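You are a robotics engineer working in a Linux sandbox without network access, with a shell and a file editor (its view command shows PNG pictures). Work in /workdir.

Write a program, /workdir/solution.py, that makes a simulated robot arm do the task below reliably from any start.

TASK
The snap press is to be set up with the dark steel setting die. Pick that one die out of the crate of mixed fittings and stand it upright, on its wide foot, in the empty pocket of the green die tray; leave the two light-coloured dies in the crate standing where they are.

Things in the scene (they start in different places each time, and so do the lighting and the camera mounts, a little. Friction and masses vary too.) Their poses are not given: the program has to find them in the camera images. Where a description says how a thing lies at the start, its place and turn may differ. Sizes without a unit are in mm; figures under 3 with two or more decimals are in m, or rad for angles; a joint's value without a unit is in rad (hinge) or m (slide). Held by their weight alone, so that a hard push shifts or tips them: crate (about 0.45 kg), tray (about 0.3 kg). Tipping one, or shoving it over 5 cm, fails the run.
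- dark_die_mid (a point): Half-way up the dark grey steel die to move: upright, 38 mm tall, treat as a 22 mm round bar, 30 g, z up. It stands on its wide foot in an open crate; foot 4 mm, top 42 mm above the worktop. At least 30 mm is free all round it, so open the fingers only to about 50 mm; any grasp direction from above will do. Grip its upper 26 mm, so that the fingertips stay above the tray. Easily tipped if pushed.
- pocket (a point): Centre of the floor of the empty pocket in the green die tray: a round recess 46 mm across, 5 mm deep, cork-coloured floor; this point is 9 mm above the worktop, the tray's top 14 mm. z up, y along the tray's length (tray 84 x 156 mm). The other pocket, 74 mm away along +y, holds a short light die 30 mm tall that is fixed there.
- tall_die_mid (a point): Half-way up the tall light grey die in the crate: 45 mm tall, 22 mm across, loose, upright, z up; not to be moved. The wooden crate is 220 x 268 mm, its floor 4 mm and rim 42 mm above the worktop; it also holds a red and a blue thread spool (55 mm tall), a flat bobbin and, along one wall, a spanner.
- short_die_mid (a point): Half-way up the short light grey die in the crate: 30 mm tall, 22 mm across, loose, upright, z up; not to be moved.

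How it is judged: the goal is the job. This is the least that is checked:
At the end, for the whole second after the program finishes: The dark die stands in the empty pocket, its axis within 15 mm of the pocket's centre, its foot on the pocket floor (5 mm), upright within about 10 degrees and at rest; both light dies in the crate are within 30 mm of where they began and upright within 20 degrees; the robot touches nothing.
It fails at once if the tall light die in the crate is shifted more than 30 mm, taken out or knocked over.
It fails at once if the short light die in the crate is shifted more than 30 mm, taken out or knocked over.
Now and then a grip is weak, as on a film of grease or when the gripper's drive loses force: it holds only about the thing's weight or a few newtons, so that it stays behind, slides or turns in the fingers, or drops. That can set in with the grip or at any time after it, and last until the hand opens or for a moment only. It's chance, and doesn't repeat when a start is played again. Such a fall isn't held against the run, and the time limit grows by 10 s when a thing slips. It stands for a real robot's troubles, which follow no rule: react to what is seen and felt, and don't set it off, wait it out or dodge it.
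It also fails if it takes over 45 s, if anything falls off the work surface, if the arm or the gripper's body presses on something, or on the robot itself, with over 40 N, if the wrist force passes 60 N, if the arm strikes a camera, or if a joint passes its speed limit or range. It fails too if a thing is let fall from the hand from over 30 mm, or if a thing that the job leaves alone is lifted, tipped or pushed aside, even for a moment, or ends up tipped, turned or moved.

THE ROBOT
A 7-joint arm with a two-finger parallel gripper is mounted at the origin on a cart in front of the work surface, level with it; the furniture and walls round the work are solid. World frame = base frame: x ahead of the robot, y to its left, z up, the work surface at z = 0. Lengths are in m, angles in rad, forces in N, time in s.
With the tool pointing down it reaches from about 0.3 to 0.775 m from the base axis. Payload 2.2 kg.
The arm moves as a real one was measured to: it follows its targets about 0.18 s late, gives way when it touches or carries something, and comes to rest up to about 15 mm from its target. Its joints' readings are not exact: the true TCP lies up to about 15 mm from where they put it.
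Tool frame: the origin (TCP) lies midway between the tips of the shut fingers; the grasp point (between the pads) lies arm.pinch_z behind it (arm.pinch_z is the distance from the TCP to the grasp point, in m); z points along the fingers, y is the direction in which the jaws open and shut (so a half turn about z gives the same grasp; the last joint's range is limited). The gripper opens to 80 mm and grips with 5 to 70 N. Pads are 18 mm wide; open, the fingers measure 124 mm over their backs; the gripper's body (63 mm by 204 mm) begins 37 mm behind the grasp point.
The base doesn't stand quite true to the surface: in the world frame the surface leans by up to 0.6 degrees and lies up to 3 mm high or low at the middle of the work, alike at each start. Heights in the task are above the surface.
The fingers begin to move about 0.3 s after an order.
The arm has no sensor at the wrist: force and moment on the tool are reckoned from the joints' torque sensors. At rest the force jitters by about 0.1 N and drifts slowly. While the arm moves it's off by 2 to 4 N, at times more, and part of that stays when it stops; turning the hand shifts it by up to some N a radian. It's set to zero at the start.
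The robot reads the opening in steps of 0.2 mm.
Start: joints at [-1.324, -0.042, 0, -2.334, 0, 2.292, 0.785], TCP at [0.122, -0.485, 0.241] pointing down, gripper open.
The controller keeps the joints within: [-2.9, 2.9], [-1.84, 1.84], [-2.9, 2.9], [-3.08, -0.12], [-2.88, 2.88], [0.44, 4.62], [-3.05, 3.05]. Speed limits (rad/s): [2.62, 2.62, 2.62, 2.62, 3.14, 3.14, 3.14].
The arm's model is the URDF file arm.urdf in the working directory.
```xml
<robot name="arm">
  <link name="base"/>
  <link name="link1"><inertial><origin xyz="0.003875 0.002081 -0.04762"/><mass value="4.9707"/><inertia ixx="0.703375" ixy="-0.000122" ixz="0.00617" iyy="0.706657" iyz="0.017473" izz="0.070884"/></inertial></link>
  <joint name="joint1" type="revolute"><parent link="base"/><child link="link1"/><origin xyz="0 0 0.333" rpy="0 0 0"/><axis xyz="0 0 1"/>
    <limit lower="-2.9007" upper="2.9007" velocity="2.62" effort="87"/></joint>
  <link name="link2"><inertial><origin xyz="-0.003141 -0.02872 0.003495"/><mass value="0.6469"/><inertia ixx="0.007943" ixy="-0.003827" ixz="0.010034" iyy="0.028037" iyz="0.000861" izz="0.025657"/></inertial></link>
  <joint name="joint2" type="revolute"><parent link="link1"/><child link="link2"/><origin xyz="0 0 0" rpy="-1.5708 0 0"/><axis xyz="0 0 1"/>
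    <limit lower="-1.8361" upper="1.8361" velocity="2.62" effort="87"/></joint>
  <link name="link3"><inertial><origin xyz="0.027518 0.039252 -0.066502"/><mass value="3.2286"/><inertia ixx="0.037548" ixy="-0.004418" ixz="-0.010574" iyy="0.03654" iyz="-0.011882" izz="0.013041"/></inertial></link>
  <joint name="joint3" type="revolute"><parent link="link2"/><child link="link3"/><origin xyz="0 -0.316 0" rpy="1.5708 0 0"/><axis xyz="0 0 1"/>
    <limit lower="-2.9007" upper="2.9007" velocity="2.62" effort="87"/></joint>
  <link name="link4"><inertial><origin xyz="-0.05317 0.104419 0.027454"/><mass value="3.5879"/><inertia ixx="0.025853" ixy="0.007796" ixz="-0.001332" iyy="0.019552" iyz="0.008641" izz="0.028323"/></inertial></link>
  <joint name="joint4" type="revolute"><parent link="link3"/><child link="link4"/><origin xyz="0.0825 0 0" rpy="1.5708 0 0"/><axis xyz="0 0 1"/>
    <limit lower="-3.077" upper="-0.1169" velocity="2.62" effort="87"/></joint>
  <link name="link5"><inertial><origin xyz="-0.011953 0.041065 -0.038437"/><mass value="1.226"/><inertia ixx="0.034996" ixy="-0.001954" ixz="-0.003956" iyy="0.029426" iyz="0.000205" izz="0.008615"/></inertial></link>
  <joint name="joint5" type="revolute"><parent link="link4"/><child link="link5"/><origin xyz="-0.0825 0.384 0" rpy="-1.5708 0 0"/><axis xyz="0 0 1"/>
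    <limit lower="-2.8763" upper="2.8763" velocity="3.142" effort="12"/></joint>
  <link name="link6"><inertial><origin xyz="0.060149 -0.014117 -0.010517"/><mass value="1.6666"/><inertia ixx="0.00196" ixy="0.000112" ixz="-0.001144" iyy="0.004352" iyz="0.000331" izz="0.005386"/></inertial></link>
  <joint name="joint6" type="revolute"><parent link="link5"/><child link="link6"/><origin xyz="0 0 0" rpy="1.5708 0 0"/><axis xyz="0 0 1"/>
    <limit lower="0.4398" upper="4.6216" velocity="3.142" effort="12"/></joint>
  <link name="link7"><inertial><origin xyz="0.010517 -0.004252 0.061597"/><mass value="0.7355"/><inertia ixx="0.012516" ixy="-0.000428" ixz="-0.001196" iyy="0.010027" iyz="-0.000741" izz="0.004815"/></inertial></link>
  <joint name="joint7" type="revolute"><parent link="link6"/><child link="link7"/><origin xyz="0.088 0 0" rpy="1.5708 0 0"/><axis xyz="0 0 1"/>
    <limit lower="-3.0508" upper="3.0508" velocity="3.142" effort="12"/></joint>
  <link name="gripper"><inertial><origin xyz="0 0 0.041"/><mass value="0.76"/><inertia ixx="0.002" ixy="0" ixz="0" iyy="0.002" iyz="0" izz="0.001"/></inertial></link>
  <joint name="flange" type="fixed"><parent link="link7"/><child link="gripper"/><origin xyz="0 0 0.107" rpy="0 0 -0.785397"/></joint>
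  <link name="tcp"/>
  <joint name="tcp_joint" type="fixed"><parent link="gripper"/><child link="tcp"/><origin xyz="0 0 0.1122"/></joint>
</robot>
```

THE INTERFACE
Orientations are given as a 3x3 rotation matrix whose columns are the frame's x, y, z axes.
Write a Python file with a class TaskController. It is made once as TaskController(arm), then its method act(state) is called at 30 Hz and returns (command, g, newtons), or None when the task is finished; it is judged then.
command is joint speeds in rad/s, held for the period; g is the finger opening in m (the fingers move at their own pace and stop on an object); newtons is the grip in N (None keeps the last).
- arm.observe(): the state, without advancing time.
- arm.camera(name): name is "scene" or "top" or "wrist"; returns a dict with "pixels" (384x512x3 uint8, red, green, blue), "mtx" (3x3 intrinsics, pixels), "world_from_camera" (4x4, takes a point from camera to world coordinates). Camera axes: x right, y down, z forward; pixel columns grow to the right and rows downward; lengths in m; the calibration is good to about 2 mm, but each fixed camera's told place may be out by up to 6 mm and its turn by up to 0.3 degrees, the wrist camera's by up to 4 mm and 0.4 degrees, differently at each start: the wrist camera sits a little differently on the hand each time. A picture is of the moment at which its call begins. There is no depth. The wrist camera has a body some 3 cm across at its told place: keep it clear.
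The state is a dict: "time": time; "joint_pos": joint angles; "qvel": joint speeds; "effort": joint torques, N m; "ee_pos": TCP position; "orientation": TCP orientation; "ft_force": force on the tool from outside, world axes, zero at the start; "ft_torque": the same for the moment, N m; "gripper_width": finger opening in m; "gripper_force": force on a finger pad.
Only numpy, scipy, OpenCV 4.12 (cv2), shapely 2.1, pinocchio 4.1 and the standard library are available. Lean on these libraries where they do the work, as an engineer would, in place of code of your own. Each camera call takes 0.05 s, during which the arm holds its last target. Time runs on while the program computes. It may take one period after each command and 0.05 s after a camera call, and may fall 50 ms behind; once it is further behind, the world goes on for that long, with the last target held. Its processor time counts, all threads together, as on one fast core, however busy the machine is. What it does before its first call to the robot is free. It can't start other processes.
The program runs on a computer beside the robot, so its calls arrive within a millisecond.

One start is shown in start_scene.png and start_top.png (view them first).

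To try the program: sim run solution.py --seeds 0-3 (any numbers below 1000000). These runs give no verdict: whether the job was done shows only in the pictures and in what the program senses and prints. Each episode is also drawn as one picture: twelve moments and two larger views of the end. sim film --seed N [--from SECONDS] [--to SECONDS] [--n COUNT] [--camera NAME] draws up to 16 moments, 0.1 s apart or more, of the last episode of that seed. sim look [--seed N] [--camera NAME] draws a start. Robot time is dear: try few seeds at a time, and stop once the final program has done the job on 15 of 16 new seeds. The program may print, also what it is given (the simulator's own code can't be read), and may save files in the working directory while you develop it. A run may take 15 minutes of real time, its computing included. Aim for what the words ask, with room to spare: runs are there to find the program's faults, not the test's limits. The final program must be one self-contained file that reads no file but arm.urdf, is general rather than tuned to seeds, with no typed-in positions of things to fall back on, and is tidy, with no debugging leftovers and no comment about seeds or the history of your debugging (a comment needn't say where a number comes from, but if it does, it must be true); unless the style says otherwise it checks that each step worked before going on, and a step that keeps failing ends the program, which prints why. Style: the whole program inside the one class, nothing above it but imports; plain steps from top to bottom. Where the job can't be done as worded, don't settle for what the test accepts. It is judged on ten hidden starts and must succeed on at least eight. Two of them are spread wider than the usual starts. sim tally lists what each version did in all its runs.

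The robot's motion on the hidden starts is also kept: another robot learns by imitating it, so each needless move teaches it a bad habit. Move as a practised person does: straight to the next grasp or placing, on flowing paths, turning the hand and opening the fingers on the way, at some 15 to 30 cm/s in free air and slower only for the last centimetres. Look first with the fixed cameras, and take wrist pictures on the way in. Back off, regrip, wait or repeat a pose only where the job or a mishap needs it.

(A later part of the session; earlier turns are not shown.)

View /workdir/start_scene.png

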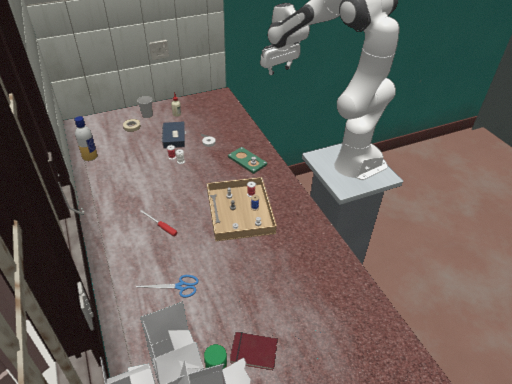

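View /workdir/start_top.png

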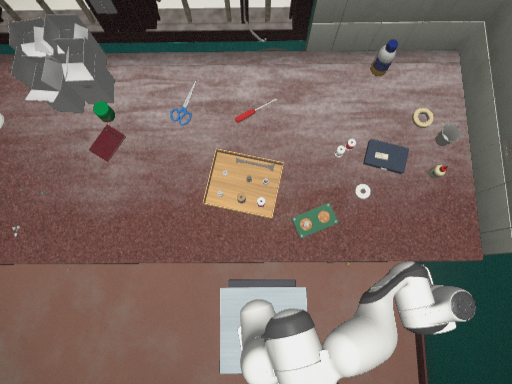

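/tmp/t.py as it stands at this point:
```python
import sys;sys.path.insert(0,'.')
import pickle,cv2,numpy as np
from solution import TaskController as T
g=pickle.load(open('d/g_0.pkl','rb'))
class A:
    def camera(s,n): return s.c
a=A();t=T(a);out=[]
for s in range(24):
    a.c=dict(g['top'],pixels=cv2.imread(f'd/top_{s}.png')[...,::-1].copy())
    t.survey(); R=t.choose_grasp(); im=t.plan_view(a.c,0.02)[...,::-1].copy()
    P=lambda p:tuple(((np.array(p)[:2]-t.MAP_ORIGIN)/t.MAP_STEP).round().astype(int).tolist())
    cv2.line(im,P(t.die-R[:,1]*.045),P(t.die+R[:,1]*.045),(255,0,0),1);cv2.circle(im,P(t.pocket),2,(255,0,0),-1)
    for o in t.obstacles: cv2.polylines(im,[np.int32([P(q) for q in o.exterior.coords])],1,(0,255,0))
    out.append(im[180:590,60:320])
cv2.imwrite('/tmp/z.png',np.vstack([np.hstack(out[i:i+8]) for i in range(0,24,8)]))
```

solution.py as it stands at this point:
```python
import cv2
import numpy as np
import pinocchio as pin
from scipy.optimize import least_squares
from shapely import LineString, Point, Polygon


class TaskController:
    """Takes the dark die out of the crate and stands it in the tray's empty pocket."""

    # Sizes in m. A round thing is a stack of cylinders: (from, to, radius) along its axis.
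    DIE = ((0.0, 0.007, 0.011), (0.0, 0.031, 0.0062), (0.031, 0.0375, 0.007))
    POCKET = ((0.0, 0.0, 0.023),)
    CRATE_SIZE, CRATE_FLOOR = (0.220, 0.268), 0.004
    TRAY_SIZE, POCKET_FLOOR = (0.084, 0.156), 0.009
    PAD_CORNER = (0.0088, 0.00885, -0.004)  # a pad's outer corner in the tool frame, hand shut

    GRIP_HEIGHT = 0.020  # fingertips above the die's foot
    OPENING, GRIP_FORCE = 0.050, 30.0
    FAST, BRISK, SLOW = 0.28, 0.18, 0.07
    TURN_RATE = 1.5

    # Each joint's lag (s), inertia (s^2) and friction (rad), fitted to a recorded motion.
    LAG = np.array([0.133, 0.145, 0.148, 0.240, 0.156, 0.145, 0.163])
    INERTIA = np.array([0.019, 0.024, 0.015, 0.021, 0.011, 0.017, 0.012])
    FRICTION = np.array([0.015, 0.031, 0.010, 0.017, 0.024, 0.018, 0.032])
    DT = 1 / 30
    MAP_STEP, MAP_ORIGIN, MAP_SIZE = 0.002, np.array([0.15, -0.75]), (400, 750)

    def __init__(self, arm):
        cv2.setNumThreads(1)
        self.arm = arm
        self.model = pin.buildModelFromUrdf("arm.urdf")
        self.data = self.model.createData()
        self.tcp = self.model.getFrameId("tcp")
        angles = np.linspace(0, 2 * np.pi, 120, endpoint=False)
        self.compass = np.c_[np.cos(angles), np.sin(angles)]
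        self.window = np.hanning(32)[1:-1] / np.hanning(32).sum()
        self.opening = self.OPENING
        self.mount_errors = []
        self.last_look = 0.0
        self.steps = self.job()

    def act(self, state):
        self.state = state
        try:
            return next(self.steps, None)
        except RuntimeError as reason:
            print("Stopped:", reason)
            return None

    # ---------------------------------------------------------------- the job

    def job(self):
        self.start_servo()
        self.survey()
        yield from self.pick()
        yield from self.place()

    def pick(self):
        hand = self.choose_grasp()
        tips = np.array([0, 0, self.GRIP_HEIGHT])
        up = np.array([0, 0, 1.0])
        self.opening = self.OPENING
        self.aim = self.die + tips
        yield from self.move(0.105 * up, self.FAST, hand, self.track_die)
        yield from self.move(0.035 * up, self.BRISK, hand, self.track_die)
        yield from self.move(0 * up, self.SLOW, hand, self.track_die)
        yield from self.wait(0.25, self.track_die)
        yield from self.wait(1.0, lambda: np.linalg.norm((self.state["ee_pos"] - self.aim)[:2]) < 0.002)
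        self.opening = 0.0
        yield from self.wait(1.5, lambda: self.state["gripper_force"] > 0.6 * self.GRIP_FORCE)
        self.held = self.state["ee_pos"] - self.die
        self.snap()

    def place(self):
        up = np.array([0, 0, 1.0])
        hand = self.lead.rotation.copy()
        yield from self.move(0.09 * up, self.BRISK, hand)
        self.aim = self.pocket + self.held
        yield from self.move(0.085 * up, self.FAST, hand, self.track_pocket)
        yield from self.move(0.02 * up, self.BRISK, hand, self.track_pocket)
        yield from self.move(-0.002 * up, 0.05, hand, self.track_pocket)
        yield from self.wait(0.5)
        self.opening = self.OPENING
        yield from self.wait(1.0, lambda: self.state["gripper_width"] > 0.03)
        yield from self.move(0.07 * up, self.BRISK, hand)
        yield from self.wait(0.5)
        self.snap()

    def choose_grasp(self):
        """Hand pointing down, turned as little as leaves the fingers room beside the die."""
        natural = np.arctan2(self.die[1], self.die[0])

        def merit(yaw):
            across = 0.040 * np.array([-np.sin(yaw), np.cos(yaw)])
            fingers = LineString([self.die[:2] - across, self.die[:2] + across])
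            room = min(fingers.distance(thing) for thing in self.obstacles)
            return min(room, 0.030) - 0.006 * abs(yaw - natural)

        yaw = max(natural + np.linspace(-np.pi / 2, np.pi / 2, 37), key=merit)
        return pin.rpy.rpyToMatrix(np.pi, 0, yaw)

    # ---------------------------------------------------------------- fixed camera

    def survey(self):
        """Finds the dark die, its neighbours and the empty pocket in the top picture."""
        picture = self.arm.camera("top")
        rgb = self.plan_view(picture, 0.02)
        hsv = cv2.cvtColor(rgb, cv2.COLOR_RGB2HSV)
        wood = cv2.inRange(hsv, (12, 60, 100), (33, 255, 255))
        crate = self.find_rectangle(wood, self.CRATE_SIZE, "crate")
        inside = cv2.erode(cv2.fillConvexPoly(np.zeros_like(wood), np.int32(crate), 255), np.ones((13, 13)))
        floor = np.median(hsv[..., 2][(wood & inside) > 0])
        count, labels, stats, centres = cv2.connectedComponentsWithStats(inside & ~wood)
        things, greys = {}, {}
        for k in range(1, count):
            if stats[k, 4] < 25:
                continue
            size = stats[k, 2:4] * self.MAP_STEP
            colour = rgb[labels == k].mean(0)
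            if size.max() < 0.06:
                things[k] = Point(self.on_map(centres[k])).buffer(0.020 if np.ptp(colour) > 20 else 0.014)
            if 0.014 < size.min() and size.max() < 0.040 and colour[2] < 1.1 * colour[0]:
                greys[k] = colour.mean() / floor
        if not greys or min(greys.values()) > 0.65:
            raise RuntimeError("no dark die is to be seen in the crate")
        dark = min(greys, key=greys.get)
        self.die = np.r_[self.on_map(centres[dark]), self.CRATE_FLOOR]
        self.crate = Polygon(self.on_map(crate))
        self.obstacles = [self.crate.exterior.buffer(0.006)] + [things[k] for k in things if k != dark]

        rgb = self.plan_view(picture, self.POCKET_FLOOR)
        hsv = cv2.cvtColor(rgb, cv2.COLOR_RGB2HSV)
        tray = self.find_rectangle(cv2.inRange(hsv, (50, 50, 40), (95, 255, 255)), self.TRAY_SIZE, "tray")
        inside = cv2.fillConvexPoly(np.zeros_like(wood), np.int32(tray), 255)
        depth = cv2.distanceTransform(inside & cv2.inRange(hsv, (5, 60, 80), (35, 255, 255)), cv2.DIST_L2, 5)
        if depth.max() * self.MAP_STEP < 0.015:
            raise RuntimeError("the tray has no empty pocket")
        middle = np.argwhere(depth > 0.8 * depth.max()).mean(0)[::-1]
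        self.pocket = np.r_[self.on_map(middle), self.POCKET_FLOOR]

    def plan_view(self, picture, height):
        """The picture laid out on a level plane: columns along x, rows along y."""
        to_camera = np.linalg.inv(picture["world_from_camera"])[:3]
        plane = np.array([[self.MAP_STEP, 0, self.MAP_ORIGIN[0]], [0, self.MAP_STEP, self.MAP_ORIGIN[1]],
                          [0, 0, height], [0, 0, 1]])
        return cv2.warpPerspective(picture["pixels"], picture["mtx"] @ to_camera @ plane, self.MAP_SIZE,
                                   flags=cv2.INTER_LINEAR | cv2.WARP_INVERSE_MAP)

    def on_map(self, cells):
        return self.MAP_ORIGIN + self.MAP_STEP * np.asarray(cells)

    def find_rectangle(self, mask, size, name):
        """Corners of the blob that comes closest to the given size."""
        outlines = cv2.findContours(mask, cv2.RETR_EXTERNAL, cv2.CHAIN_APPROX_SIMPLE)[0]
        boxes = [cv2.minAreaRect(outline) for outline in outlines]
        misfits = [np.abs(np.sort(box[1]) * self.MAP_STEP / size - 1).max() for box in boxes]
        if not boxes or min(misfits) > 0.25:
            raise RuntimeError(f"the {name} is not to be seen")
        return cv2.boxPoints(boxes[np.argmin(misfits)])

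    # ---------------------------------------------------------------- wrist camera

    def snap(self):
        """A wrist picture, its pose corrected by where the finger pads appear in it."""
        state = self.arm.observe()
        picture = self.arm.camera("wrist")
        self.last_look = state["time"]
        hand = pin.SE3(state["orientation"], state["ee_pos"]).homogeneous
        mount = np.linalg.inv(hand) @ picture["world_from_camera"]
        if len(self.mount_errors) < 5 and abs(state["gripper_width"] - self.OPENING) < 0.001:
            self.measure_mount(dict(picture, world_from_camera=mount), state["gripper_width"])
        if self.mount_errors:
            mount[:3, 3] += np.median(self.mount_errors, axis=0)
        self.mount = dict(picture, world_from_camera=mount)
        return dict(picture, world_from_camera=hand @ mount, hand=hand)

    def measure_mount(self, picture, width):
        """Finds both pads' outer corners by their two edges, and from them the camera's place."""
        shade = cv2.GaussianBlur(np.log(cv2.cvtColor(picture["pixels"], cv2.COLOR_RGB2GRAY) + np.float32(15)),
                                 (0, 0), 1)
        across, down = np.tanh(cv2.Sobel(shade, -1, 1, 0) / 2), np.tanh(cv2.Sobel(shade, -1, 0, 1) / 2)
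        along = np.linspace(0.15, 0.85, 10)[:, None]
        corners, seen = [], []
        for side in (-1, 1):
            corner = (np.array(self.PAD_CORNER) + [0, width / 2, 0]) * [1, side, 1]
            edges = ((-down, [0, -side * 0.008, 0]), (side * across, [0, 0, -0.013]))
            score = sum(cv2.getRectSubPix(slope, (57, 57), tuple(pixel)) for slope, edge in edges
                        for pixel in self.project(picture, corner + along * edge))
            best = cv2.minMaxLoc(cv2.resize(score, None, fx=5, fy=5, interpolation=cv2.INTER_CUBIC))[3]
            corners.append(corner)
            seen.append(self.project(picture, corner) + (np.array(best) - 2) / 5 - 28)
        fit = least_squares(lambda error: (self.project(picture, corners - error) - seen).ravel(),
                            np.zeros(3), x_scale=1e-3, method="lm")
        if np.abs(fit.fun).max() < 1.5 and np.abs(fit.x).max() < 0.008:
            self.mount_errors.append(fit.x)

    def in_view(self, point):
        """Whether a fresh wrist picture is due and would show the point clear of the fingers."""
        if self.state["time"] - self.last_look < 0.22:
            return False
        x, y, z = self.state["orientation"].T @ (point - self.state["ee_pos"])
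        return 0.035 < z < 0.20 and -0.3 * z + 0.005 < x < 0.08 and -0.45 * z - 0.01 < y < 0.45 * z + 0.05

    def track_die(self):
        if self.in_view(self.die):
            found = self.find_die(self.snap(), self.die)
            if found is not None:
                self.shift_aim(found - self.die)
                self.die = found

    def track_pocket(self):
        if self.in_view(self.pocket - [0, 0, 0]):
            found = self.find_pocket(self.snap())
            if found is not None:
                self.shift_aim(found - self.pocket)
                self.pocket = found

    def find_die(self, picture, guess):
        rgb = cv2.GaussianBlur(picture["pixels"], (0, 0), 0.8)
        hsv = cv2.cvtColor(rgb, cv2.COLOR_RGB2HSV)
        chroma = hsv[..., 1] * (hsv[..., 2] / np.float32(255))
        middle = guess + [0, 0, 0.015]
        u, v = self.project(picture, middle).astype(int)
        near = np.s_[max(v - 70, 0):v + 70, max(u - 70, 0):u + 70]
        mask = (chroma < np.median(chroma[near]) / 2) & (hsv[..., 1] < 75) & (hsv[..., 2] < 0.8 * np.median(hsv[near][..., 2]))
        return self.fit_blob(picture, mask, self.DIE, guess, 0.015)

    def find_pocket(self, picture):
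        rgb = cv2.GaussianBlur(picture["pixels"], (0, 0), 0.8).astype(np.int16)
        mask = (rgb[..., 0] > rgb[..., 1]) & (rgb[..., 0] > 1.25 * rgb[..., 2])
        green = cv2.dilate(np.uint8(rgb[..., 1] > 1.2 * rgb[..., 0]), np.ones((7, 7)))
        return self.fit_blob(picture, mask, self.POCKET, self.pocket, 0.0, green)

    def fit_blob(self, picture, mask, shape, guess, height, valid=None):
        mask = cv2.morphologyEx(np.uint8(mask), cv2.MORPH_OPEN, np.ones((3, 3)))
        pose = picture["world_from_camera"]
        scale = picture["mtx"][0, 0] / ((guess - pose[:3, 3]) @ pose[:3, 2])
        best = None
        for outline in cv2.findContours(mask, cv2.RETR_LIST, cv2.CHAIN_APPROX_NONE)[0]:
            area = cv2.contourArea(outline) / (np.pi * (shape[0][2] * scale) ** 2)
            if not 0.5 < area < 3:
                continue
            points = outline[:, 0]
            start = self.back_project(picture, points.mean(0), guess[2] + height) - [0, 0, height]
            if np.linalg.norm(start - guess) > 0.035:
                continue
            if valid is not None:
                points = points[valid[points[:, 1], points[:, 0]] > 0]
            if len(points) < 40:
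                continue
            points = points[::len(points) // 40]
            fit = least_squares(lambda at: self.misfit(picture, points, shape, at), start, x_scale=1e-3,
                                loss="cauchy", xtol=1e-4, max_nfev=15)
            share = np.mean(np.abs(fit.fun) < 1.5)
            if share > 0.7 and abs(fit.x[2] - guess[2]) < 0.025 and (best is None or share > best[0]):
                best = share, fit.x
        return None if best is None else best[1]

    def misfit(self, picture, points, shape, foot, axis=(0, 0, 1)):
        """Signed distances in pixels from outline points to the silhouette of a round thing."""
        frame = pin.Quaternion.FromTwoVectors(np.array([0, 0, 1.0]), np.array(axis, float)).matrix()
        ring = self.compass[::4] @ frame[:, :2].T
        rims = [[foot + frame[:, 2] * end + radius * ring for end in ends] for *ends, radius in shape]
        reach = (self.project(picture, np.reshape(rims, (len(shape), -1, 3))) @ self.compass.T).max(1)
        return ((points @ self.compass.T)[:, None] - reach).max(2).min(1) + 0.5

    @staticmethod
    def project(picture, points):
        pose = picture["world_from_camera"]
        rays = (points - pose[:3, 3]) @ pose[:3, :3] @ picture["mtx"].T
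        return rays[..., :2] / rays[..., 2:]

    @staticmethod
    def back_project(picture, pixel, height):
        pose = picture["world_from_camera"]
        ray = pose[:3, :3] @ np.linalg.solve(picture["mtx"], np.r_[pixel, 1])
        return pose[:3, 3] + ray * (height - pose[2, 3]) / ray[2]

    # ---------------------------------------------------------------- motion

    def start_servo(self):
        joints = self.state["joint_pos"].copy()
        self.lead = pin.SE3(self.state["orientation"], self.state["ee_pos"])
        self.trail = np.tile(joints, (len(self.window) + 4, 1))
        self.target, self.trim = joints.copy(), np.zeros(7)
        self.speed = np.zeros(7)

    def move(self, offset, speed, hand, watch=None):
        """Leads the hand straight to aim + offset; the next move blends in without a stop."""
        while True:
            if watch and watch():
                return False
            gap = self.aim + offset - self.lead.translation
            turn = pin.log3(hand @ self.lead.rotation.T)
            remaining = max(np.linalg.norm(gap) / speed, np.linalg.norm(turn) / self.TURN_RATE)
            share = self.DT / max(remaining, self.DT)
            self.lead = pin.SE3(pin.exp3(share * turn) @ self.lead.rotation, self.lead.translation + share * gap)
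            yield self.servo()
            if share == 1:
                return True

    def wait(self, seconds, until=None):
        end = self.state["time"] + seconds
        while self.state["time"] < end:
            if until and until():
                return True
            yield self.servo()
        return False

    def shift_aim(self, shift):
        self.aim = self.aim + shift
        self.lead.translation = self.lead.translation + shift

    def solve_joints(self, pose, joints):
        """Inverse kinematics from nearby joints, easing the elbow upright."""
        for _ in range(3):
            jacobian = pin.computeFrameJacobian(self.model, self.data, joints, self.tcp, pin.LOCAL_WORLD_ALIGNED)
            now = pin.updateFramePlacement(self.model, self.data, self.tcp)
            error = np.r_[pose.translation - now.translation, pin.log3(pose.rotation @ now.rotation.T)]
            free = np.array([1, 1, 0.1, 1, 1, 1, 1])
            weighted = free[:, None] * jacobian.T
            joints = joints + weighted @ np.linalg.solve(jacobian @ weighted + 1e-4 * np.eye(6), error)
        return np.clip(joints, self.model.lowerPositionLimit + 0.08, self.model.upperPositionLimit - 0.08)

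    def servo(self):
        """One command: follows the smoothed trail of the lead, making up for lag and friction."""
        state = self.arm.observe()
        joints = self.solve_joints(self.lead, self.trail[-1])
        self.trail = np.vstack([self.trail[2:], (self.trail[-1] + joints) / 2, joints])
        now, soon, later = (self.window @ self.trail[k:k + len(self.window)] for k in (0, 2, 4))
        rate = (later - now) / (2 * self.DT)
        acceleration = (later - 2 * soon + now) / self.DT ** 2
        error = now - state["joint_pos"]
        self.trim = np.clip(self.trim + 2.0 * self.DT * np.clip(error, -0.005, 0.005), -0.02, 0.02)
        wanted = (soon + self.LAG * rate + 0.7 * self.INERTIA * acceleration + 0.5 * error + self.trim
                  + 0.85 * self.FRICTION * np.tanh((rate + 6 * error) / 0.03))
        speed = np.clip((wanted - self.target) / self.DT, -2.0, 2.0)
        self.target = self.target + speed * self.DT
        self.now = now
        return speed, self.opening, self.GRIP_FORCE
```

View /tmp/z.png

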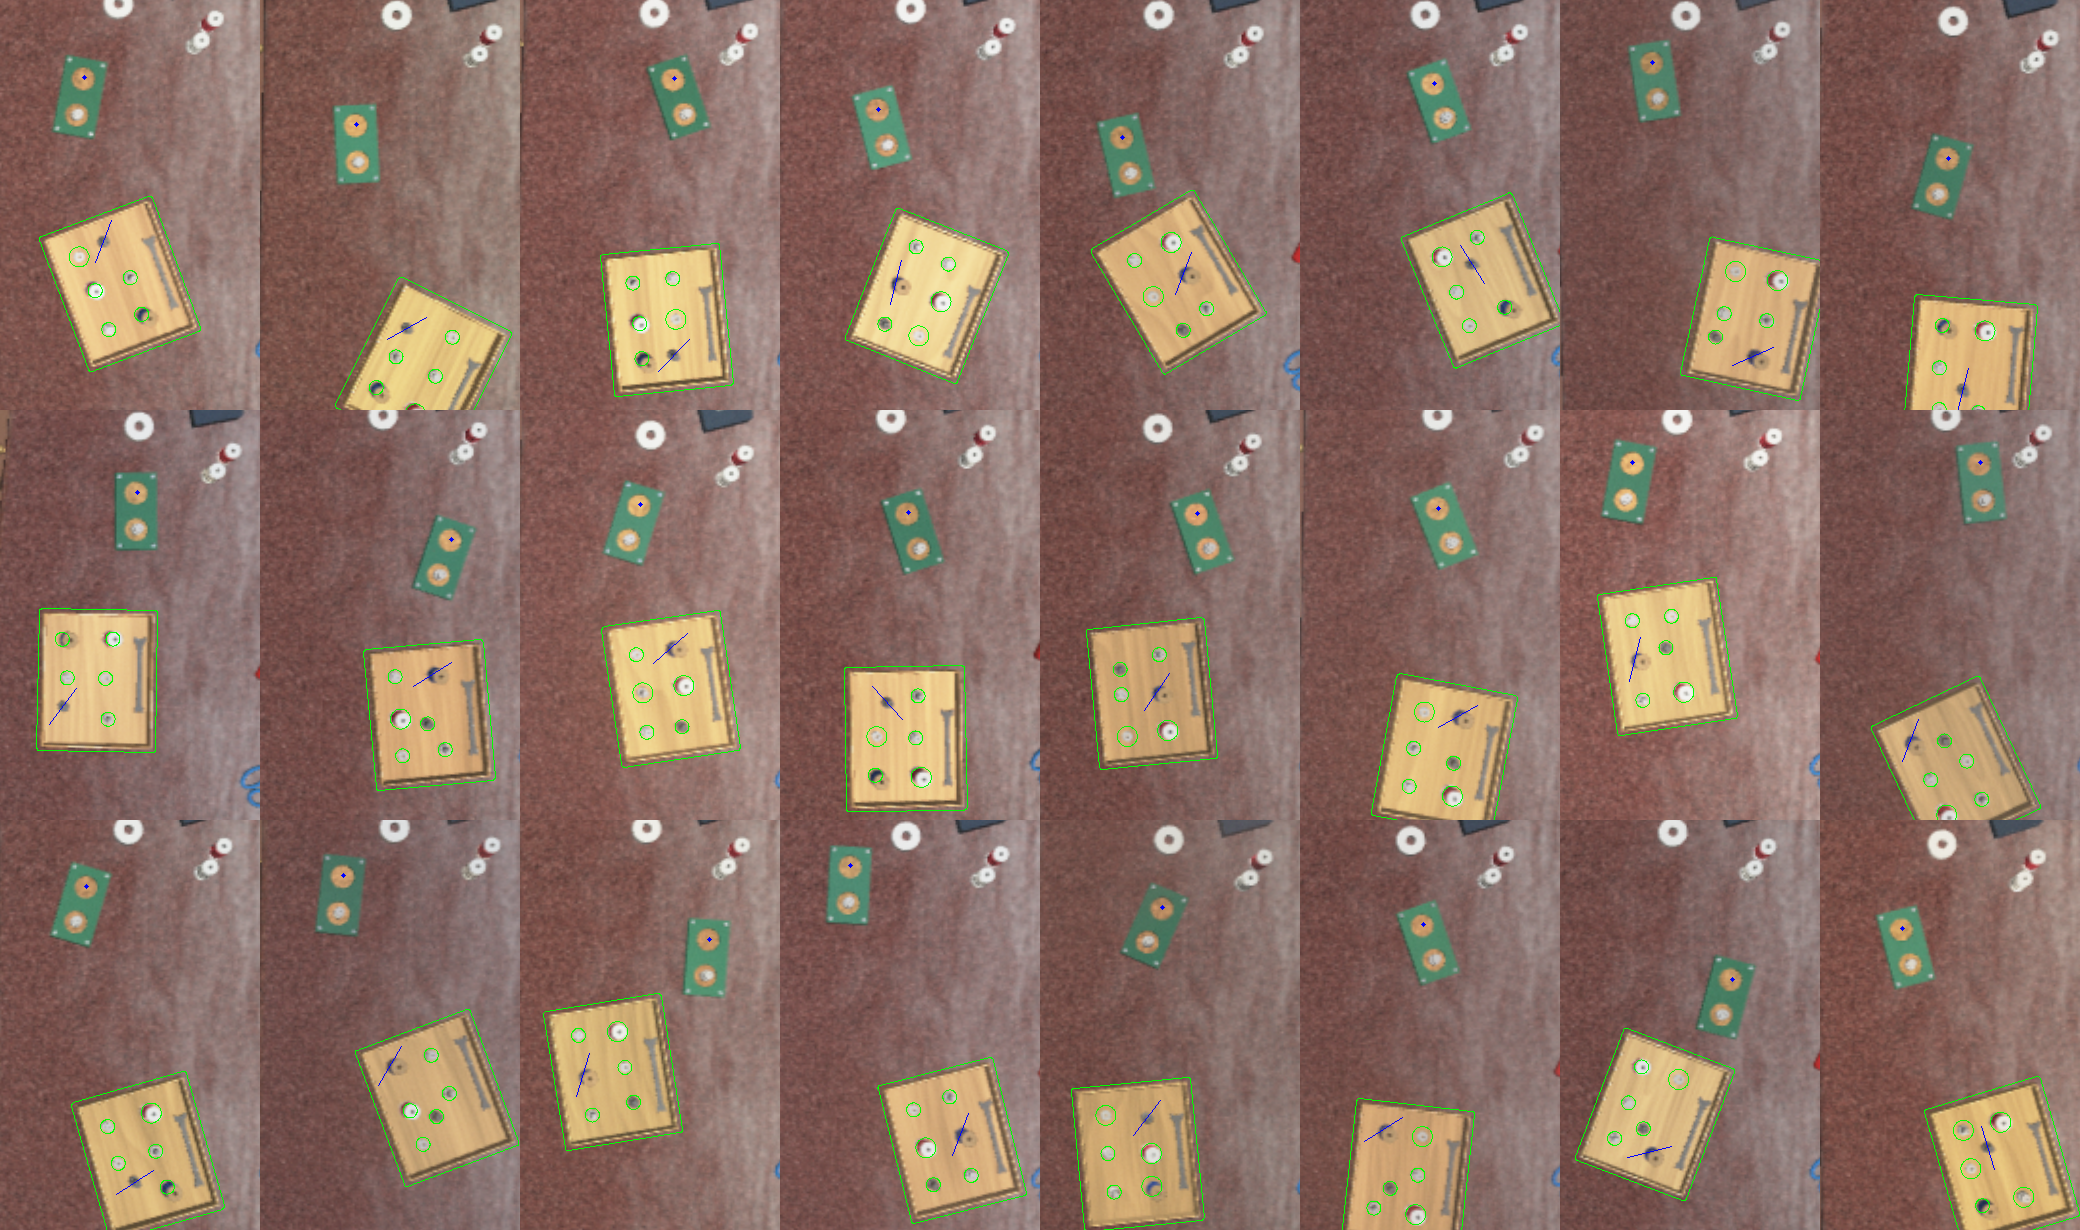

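```bash
cd /workdir; for s in $(seq 24 79); do f=$(sim look --seed $s --camera top | awk '{print $2}'); mv $f d/top_$s.png; done
cat > /tmp/t2.py <<'E'
import sys;sys.path.insert(0,'.')
import pickle,cv2,numpy as np
from solution import TaskController as T
g=pickle.load(open('d/g_0.pkl','rb'));t=T(None)
for s in range(80):
    c=dict(g['top'],pixels=cv2.imread(f'd/top_{s}.png')[...,::-1].copy())
    rgb=t.plan_view(c,0.02);hsv=cv2.cvtColor(rgb,cv2.COLOR_RGB2HSV);wood=cv2.inRange(hsv,(12,60,100),(33,255,255))
    crate=t.find_rectangle(wood,t.CRATE_SIZE,'c')
    inside=cv2.erode(cv2.fillConvexPoly(np.zeros_like(wood),np.int32(crate),255),np.ones((13,13)));fl=np.median(hsv[...,2][(wood&inside)>0])
    n,lab,st,ce=cv2.connectedComponentsWithStats(inside&~wood);r=[]
    for k in range(1,n):
        if st[k,4]<25: continue
        px=rgb[lab==k].astype(float); r.append((round(px.mean()/fl,2),int((px[:,2]-px[:,0]).max()),round(np.median(hsv[...,1][lab==k])),int(st[k,4]),int(st[k,2:4].max()*2)))
    print(s,int(fl),' '.join('%.2f/b%d/s%d/a%d/%d'%x for x in sorted(r)[:5]))
E
python /tmp/t2.py
```

```text
0 232 0.40/b60/s52/a88/30 0.53/b-5/s22/a81/22 0.64/b-7/s31/a351/144 0.76/b-3/s15/a110/26 0.88/b-1/s10/a108/24
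1 230 0.40/b61/s50/a92/30 0.51/b-3/s25/a83/22 0.59/b-5/s28/a333/138 0.73/b-6/s22/a105/24 0.79/b-3/s27/a324/46
2 236 0.36/b44/s46/a86/28 0.48/b0/s21/a85/22 0.60/b-6/s30/a317/148 0.74/b-3/s17/a94/24 0.82/b-1/s10/a280/40
3 241 0.43/b54/s47/a73/28 0.53/b-2/s17/a81/20 0.62/b-5/s28/a360/144 0.78/b-1/s14/a104/26 0.83/b0/s15/a308/46
4 216 0.48/b68/s46/a98/32 0.52/b-3/s16/a92/22 0.61/b-2/s28/a357/136 0.75/b-2/s13/a115/28 0.88/b-4/s24/a94/24
5 217 0.45/b76/s58/a126/32 0.52/b0/s15/a96/26 0.60/b-1/s24/a401/142 0.77/b3/s7/a119/28 0.87/b3/s9/a121/26
6 217 0.43/b36/s51/a118/32 0.53/b-8/s29/a89/22 0.59/b-5/s33/a358/146 0.72/b-3/s18/a120/28 0.80/b0/s25/a325/46
7 224 0.45/b79/s50/a82/28 0.50/b-3/s18/a96/24 0.58/b-4/s29/a345/154 0.72/b-3/s16/a122/26 0.83/b-2/s13/a110/26
8 230 0.47/b10/s33/a39/26 0.52/b0/s15/a78/20 0.58/b2/s19/a369/148 0.76/b-1/s19/a103/24 0.83/b4/s10/a102/24
9 218 0.43/b52/s51/a105/32 0.51/b1/s16/a97/24 0.59/b-1/s24/a366/150 0.73/b-1/s10/a115/26 0.84/b2/s16/a300/42
10 234 0.48/b54/s42/a74/30 0.53/b-12/s35/a76/22 0.63/b-8/s34/a308/146 0.80/b-3/s24/a92/24 0.86/b-3/s15/a103/24
11 234 0.33/b47/s55/a87/28 0.46/b-3/s16/a82/22 0.59/b-4/s34/a332/148 0.67/b-3/s16/a107/26 0.77/b-1/s20/a315/44
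12 200 0.50/b48/s43/a77/30 0.58/b-2/s20/a76/20 0.64/b-5/s32/a334/148 0.82/b-2/s14/a100/26 0.91/b-1/s21/a300/44
13 223 0.47/b48/s45/a98/28 0.53/b-9/s30/a92/22 0.60/b-6/s31/a332/146 0.78/b-4/s18/a104/24 0.82/b0/s24/a329/44
14 232 0.54/b39/s38/a60/28 0.56/b-5/s22/a85/22 0.64/b-7/s33/a361/152 0.83/b-4/s16/a102/24 0.88/b-2/s14/a294/42
15 200 0.53/b41/s43/a90/30 0.57/b-7/s28/a95/26 0.65/b-7/s30/a388/144 0.77/b-4/s19/a130/28 0.88/b-3/s16/a122/26
16 214 0.43/b72/s58/a118/32 0.53/b-1/s14/a94/22 0.62/b-3/s25/a365/148 0.77/b0/s11/a114/28 0.88/b2/s14/a292/42
17 204 0.46/b17/s39/a53/28 0.54/b-5/s34/a92/24 0.63/b-3/s28/a399/146 0.76/b0/s28/a112/28 0.86/b2/s15/a107/26
18 214 0.54/b-3/s19/a84/22 0.54/b25/s35/a51/26 0.65/b-3/s28/a364/146 0.81/b-1/s16/a90/22 0.93/b0/s13/a94/22
19 216 0.48/b47/s49/a111/30 0.52/b-7/s29/a89/22 0.63/b-4/s30/a343/144 0.78/b-2/s18/a110/28 0.84/b0/s11/a120/26
20 202 0.57/b87/s52/a103/30 0.59/b-5/s18/a84/20 0.62/b-4/s31/a337/148 0.88/b-4/s19/a99/24 0.94/b-9/s30/a85/22
21 203 0.52/b41/s42/a62/26 0.55/b-10/s33/a87/22 0.62/b-9/s36/a342/148 0.80/b-8/s21/a106/24 0.86/b-2/s24/a313/42
22 220 0.45/b54/s43/a77/26 0.53/b-2/s14/a82/20 0.60/b-1/s26/a370/144 0.79/b-1/s13/a100/22 0.85/b0/s12/a104/24
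23 220 0.36/b46/s58/a102/28 0.48/b-7/s28/a74/22 0.60/b-13/s41/a271/142 0.73/b-8/s24/a90/22 0.80/b-13/s26/a110/26
24 213 0.46/b16/s32/a60/28 0.51/b-7/s28/a76/20 0.59/b-3/s29/a337/150 0.77/b-7/s21/a94/22 0.84/b-7/s20/a97/24
25 219 0.40/b27/s44/a98/30 0.49/b-9/s34/a81/22 0.57/b-6/s34/a328/148 0.69/b-5/s23/a101/26 0.77/b-3/s14/a109/26
26 222 0.50/b50/s43/a74/28 0.54/b-10/s30/a72/20 0.60/b-9/s36/a311/144 0.80/b-7/s20/a91/22 0.88/b-12/s32/a86/22
27 219 0.51/b51/s46/a56/24 0.56/b-2/s15/a86/22 0.63/b-2/s27/a372/148 0.79/b1/s12/a104/24 0.89/b0/s10/a108/24
28 215 0.43/b50/s47/a77/26 0.51/b-2/s18/a90/26 0.59/b-7/s35/a327/148 0.75/b1/s17/a109/24 0.80/b-1/s25/a327/46
29 225 0.49/b48/s40/a72/30 0.56/b-4/s20/a77/22 0.62/b-3/s27/a363/148 0.80/b-3/s16/a104/26 0.87/b1/s17/a295/44
30 213 0.47/b67/s58/a129/32 0.51/b-7/s26/a88/22 0.61/b-8/s34/a335/146 0.73/b-4/s16/a104/26 0.84/b-2/s27/a320/46
31 198 0.42/b47/s48/a93/30 0.53/b0/s14/a87/24 0.62/b-1/s27/a370/148 0.78/b2/s13/a104/24 0.88/b0/s9/a111/26
32 198 0.45/b74/s56/a113/30 0.52/b-3/s21/a90/22 0.61/b-5/s30/a361/148 0.76/b-1/s17/a116/28 0.88/b-5/s13/a109/26
33 216 0.47/b84/s57/a103/28 0.55/b1/s22/a87/22 0.60/b-7/s33/a319/146 0.78/b4/s11/a111/24 0.85/b-3/s13/a115/26
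34 221 0.47/b30/s44/a104/28 0.55/b-9/s36/a92/24 0.61/b-5/s30/a374/148 0.78/b-3/s19/a109/24 0.85/b-1/s19/a99/22
35 208 0.56/b51/s40/a88/32 0.59/b-7/s28/a91/24 0.67/b-5/s29/a422/150 0.83/b-3/s17/a108/26 0.90/b3/s18/a318/48
36 214 0.50/b48/s40/a75/32 0.56/b-4/s22/a82/20 0.61/b-3/s29/a375/140 0.81/b-2/s14/a102/24 0.89/b-2/s21/a86/22
37 223 0.50/b9/s26/a45/28 0.52/b-5/s22/a80/22 0.59/b-7/s32/a349/148 0.78/b-6/s18/a97/22 0.86/b-5/s16/a100/24
38 212 0.49/b40/s39/a66/30 0.52/b-6/s30/a83/20 0.59/b-7/s33/a353/144 0.78/b-3/s15/a104/24 0.82/b-4/s13/a115/26
39 204 0.55/b-1/s12/a94/24 0.57/b67/s40/a66/26 0.64/b-1/s26/a389/142 0.83/b0/s13/a110/24 0.89/b0/s8/a109/24
40 212 0.45/b44/s54/a132/32 0.52/b-7/s24/a86/24 0.60/b-5/s30/a375/128 0.71/b-3/s17/a114/28 0.82/b0/s24/a325/46
41 227 0.44/b29/s44/a74/28 0.51/b-8/s28/a83/22 0.63/b-6/s30/a349/134 0.73/b-5/s20/a110/26 0.82/b-1/s20/a307/44
42 214 0.47/b35/s45/a91/30 0.55/b-11/s32/a79/22 0.61/b-8/s34/a342/148 0.76/b-7/s19/a103/26 0.84/b-5/s14/a113/26
43 230 0.48/b60/s36/a65/28 0.53/b-1/s15/a83/22 0.59/b-1/s24/a366/130 0.80/b4/s17/a97/22 0.86/b-1/s22/a92/22
44 217 0.38/b44/s51/a101/30 0.47/b-3/s18/a84/24 0.58/b-1/s29/a349/140 0.72/b-2/s14/a102/28 0.81/b2/s15/a296/46
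45 217 0.43/b10/s34/a42/28 0.49/b-4/s22/a77/22 0.58/b-5/s31/a319/140 0.72/b-4/s22/a89/24 0.84/b-8/s17/a96/24
46 232 0.48/b57/s46/a80/30 0.51/b-2/s18/a93/24 0.60/b-2/s29/a345/150 0.78/b-2/s14/a100/24 0.83/b-1/s10/a114/28
47 230 0.50/b25/s35/a47/28 0.52/b-3/s19/a76/22 0.58/b-6/s31/a323/122 0.74/b1/s16/a104/26 0.85/b-7/s24/a86/22
48 204 0.51/b48/s39/a66/28 0.58/b-1/s15/a88/22 0.65/b1/s21/a407/148 0.90/b3/s13/a101/24 0.94/b4/s8/a109/26
49 219 0.51/b34/s38/a58/28 0.56/b-8/s27/a76/22 0.63/b-8/s34/a328/140 0.79/b-4/s16/a106/24 0.88/b-5/s15/a101/24
50 228 0.32/b-34/s104/a25/34 0.33/b-35/s102/a38/56 0.33/b-35/s103/a36/54 0.46/b53/s46/a84/30 0.51/b-4/s26/a86/24
51 205 0.50/b78/s56/a130/32 0.53/b0/s12/a108/24 0.63/b0/s26/a414/150 0.80/b2/s8/a119/26 0.85/b4/s6/a129/28
52 230 0.47/b68/s49/a90/30 0.54/b-4/s22/a76/22 0.61/b-6/s31/a316/146 0.78/b-5/s16/a100/24 0.81/b-3/s24/a309/46
53 212 0.47/b47/s44/a59/26 0.57/b-4/s20/a77/20 0.63/b-3/s26/a376/142 0.78/b-3/s14/a99/24 0.89/b-1/s12/a110/24
54 194 0.53/b32/s44/a109/34 0.60/b-9/s32/a96/24 0.67/b-7/s31/a374/150 0.82/b-4/s18/a100/26 0.91/b-2/s12/a121/28
55 195 0.41/b57/s53/a115/30 0.54/b-2/s16/a97/24 0.63/b-1/s25/a396/144 0.78/b-1/s12/a118/24 0.85/b1/s26/a343/46
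56 224 0.48/b-1/s17/a71/20 0.55/b-4/s31/a324/146 0.71/b1/s13/a84/22 0.79/b-1/s13/a94/22 0.83/b-5/s27/a85/22
57 203 0.47/b68/s52/a88/28 0.53/b-1/s21/a82/22 0.62/b-5/s30/a348/140 0.83/b-3/s17/a94/24 0.89/b-4/s17/a116/26
58 206 0.53/b41/s44/a68/26 0.54/b-10/s35/a83/22 0.61/b-10/s38/a326/148 0.76/b-10/s24/a100/22 0.83/b-7/s19/a114/26
59 200 0.57/b25/s38/a60/28 0.58/b-10/s29/a86/22 0.66/b-7/s32/a345/136 0.89/b-2/s15/a101/24 0.92/b-5/s15/a105/24
60 218 0.48/b45/s44/a117/30 0.54/b-10/s29/a88/24 0.61/b-7/s35/a354/150 0.75/b-5/s20/a109/26 0.84/b-1/s18/a306/46
61 213 0.48/b59/s42/a63/26 0.54/b-5/s20/a78/20 0.61/b-4/s30/a348/150 0.83/b-2/s14/a94/22 0.88/b-5/s14/a102/24
62 212 0.48/b67/s55/a98/30 0.52/b-4/s21/a94/22 0.63/b-6/s31/a353/140 0.80/b-2/s15/a108/26 0.91/b-8/s23/a88/24
63 209 0.46/b41/s50/a105/28 0.53/b-9/s34/a84/22 0.61/b-7/s34/a343/132 0.74/b-7/s20/a110/26 0.84/b-5/s17/a107/24
64 221 0.45/b64/s49/a87/28 0.53/b-4/s19/a86/22 0.61/b-4/s29/a347/144 0.83/b-2/s14/a96/22 0.88/b-4/s16/a107/24
65 217 0.51/b76/s54/a98/30 0.55/b-1/s16/a92/24 0.63/b-3/s27/a379/150 0.83/b-1/s13/a103/24 0.90/b0/s19/a300/44
66 222 0.47/b61/s42/a67/26 0.51/b-2/s16/a86/22 0.59/b-3/s25/a357/122 0.77/b-1/s12/a108/26 0.85/b-1/s11/a105/24
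67 225 0.46/b15/s34/a46/26 0.52/b-2/s18/a80/20 0.61/b0/s28/a344/142 0.81/b-3/s15/a92/22 0.86/b2/s10/a104/26
68 201 0.47/b23/s43/a88/30 0.57/b-8/s28/a76/20 0.63/b-9/s35/a347/150 0.82/b-8/s22/a103/24 0.88/b-6/s18/a108/24
69 217 0.55/b-11/s32/a82/22 0.56/b48/s38/a64/30 0.64/b-8/s36/a370/148 0.83/b-6/s17/a102/24 0.88/b-5/s12/a107/24
70 228 0.50/b58/s46/a89/28 0.53/b-13/s33/a75/20 0.60/b-12/s37/a301/150 0.72/b-9/s23/a103/24 0.81/b-7/s19/a118/26
71 218 0.48/b17/s32/a48/22 0.56/b-13/s36/a71/20 0.62/b-8/s34/a354/140 0.79/b-5/s23/a99/24 0.87/b-4/s15/a105/24
72 214 0.55/b-10/s32/a73/20 0.57/b-2/s40/a25/22 0.61/b-10/s35/a322/146 0.80/b-7/s19/a96/22 0.85/b-6/s16/a97/22
73 224 0.42/b50/s44/a68/30 0.52/b-2/s20/a77/20 0.60/b-7/s33/a338/146 0.75/b-2/s14/a100/28 0.84/b-2/s18/a294/42
74 210 0.44/b81/s54/a109/32 0.54/b-2/s24/a95/26 0.62/b-8/s35/a345/148 0.81/b-1/s18/a108/28 0.86/b-5/s32/a334/48
75 234 0.42/b56/s48/a73/28 0.50/b-2/s20/a81/22 0.60/b-4/s33/a337/144 0.79/b-2/s16/a90/22 0.85/b0/s10/a268/40
76 224 0.40/b28/s34/a49/26 0.49/b2/s8/a93/22 0.59/b1/s23/a385/142 0.71/b3/s10/a107/24 0.80/b6/s7/a118/24
77 228 0.52/b60/s39/a69/28 0.55/b-4/s18/a84/22 0.62/b-3/s29/a363/144 0.82/b-3/s17/a105/24 0.87/b0/s12/a106/24
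78 227 0.46/b92/s54/a99/32 0.51/b-3/s22/a82/22 0.58/b-7/s34/a323/150 0.77/b-1/s20/a97/24 0.81/b3/s28/a318/46
79 209 0.48/b50/s50/a118/30 0.54/b-8/s34/a89/24 0.62/b-5/s31/a362/146 0.76/b-5/s22/a110/24 0.85/b-1/s14/a115/26
```

```bash
cd /workdir; python - <<'E'
s=open('solution.py').read()
a=s.index("        things, greys = {}, {}"); b=s.index("        if not greys or")
s=s[:a]+'''        thickness = cv2.distanceTransform(inside & ~wood, cv2.DIST_L2, 5) * self.MAP_STEP
        things, greys = {}, {}
        for k in range(1, count):
            size = stats[k, 2:4].max() * self.MAP_STEP
            if stats[k, 4] < 4 or size > 0.06:
                continue
            colours = rgb[labels == k].astype(int)
            grey = size < 0.036 and thickness[labels == k].max() > 0.0075 and (colours[:, 2] - colours[:, 0]).max() < 15
            things[k] = Point(self.on_map(centres[k])).buffer(0.012 if grey else 0.020)
            if grey:
                greys[k] = colours.mean() / floor
'''+s[b:]
s=s.replace("min(room, 0.030) - 0.006","min(room, 0.022) - 0.006").replace("min(greys.values()) > 0.65","min(greys.values()) > 0.67")
open('solution.py','w').write(s)
E
sed -i 's/for s in range(24)/for s in range(80)/; s/out.append(im.*/x,y=P(t.die);out.append(cv2.resize(im[y-45:y+45,x-45:x+45],None,fx=2,fy=2))/; s/out\[i:i+8\]) for i in range(0,24,8)/out[i:i+10]) for i in range(0,80,10)/' /tmp/t.py; python /tmp/t.py
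```

View /tmp/z.png

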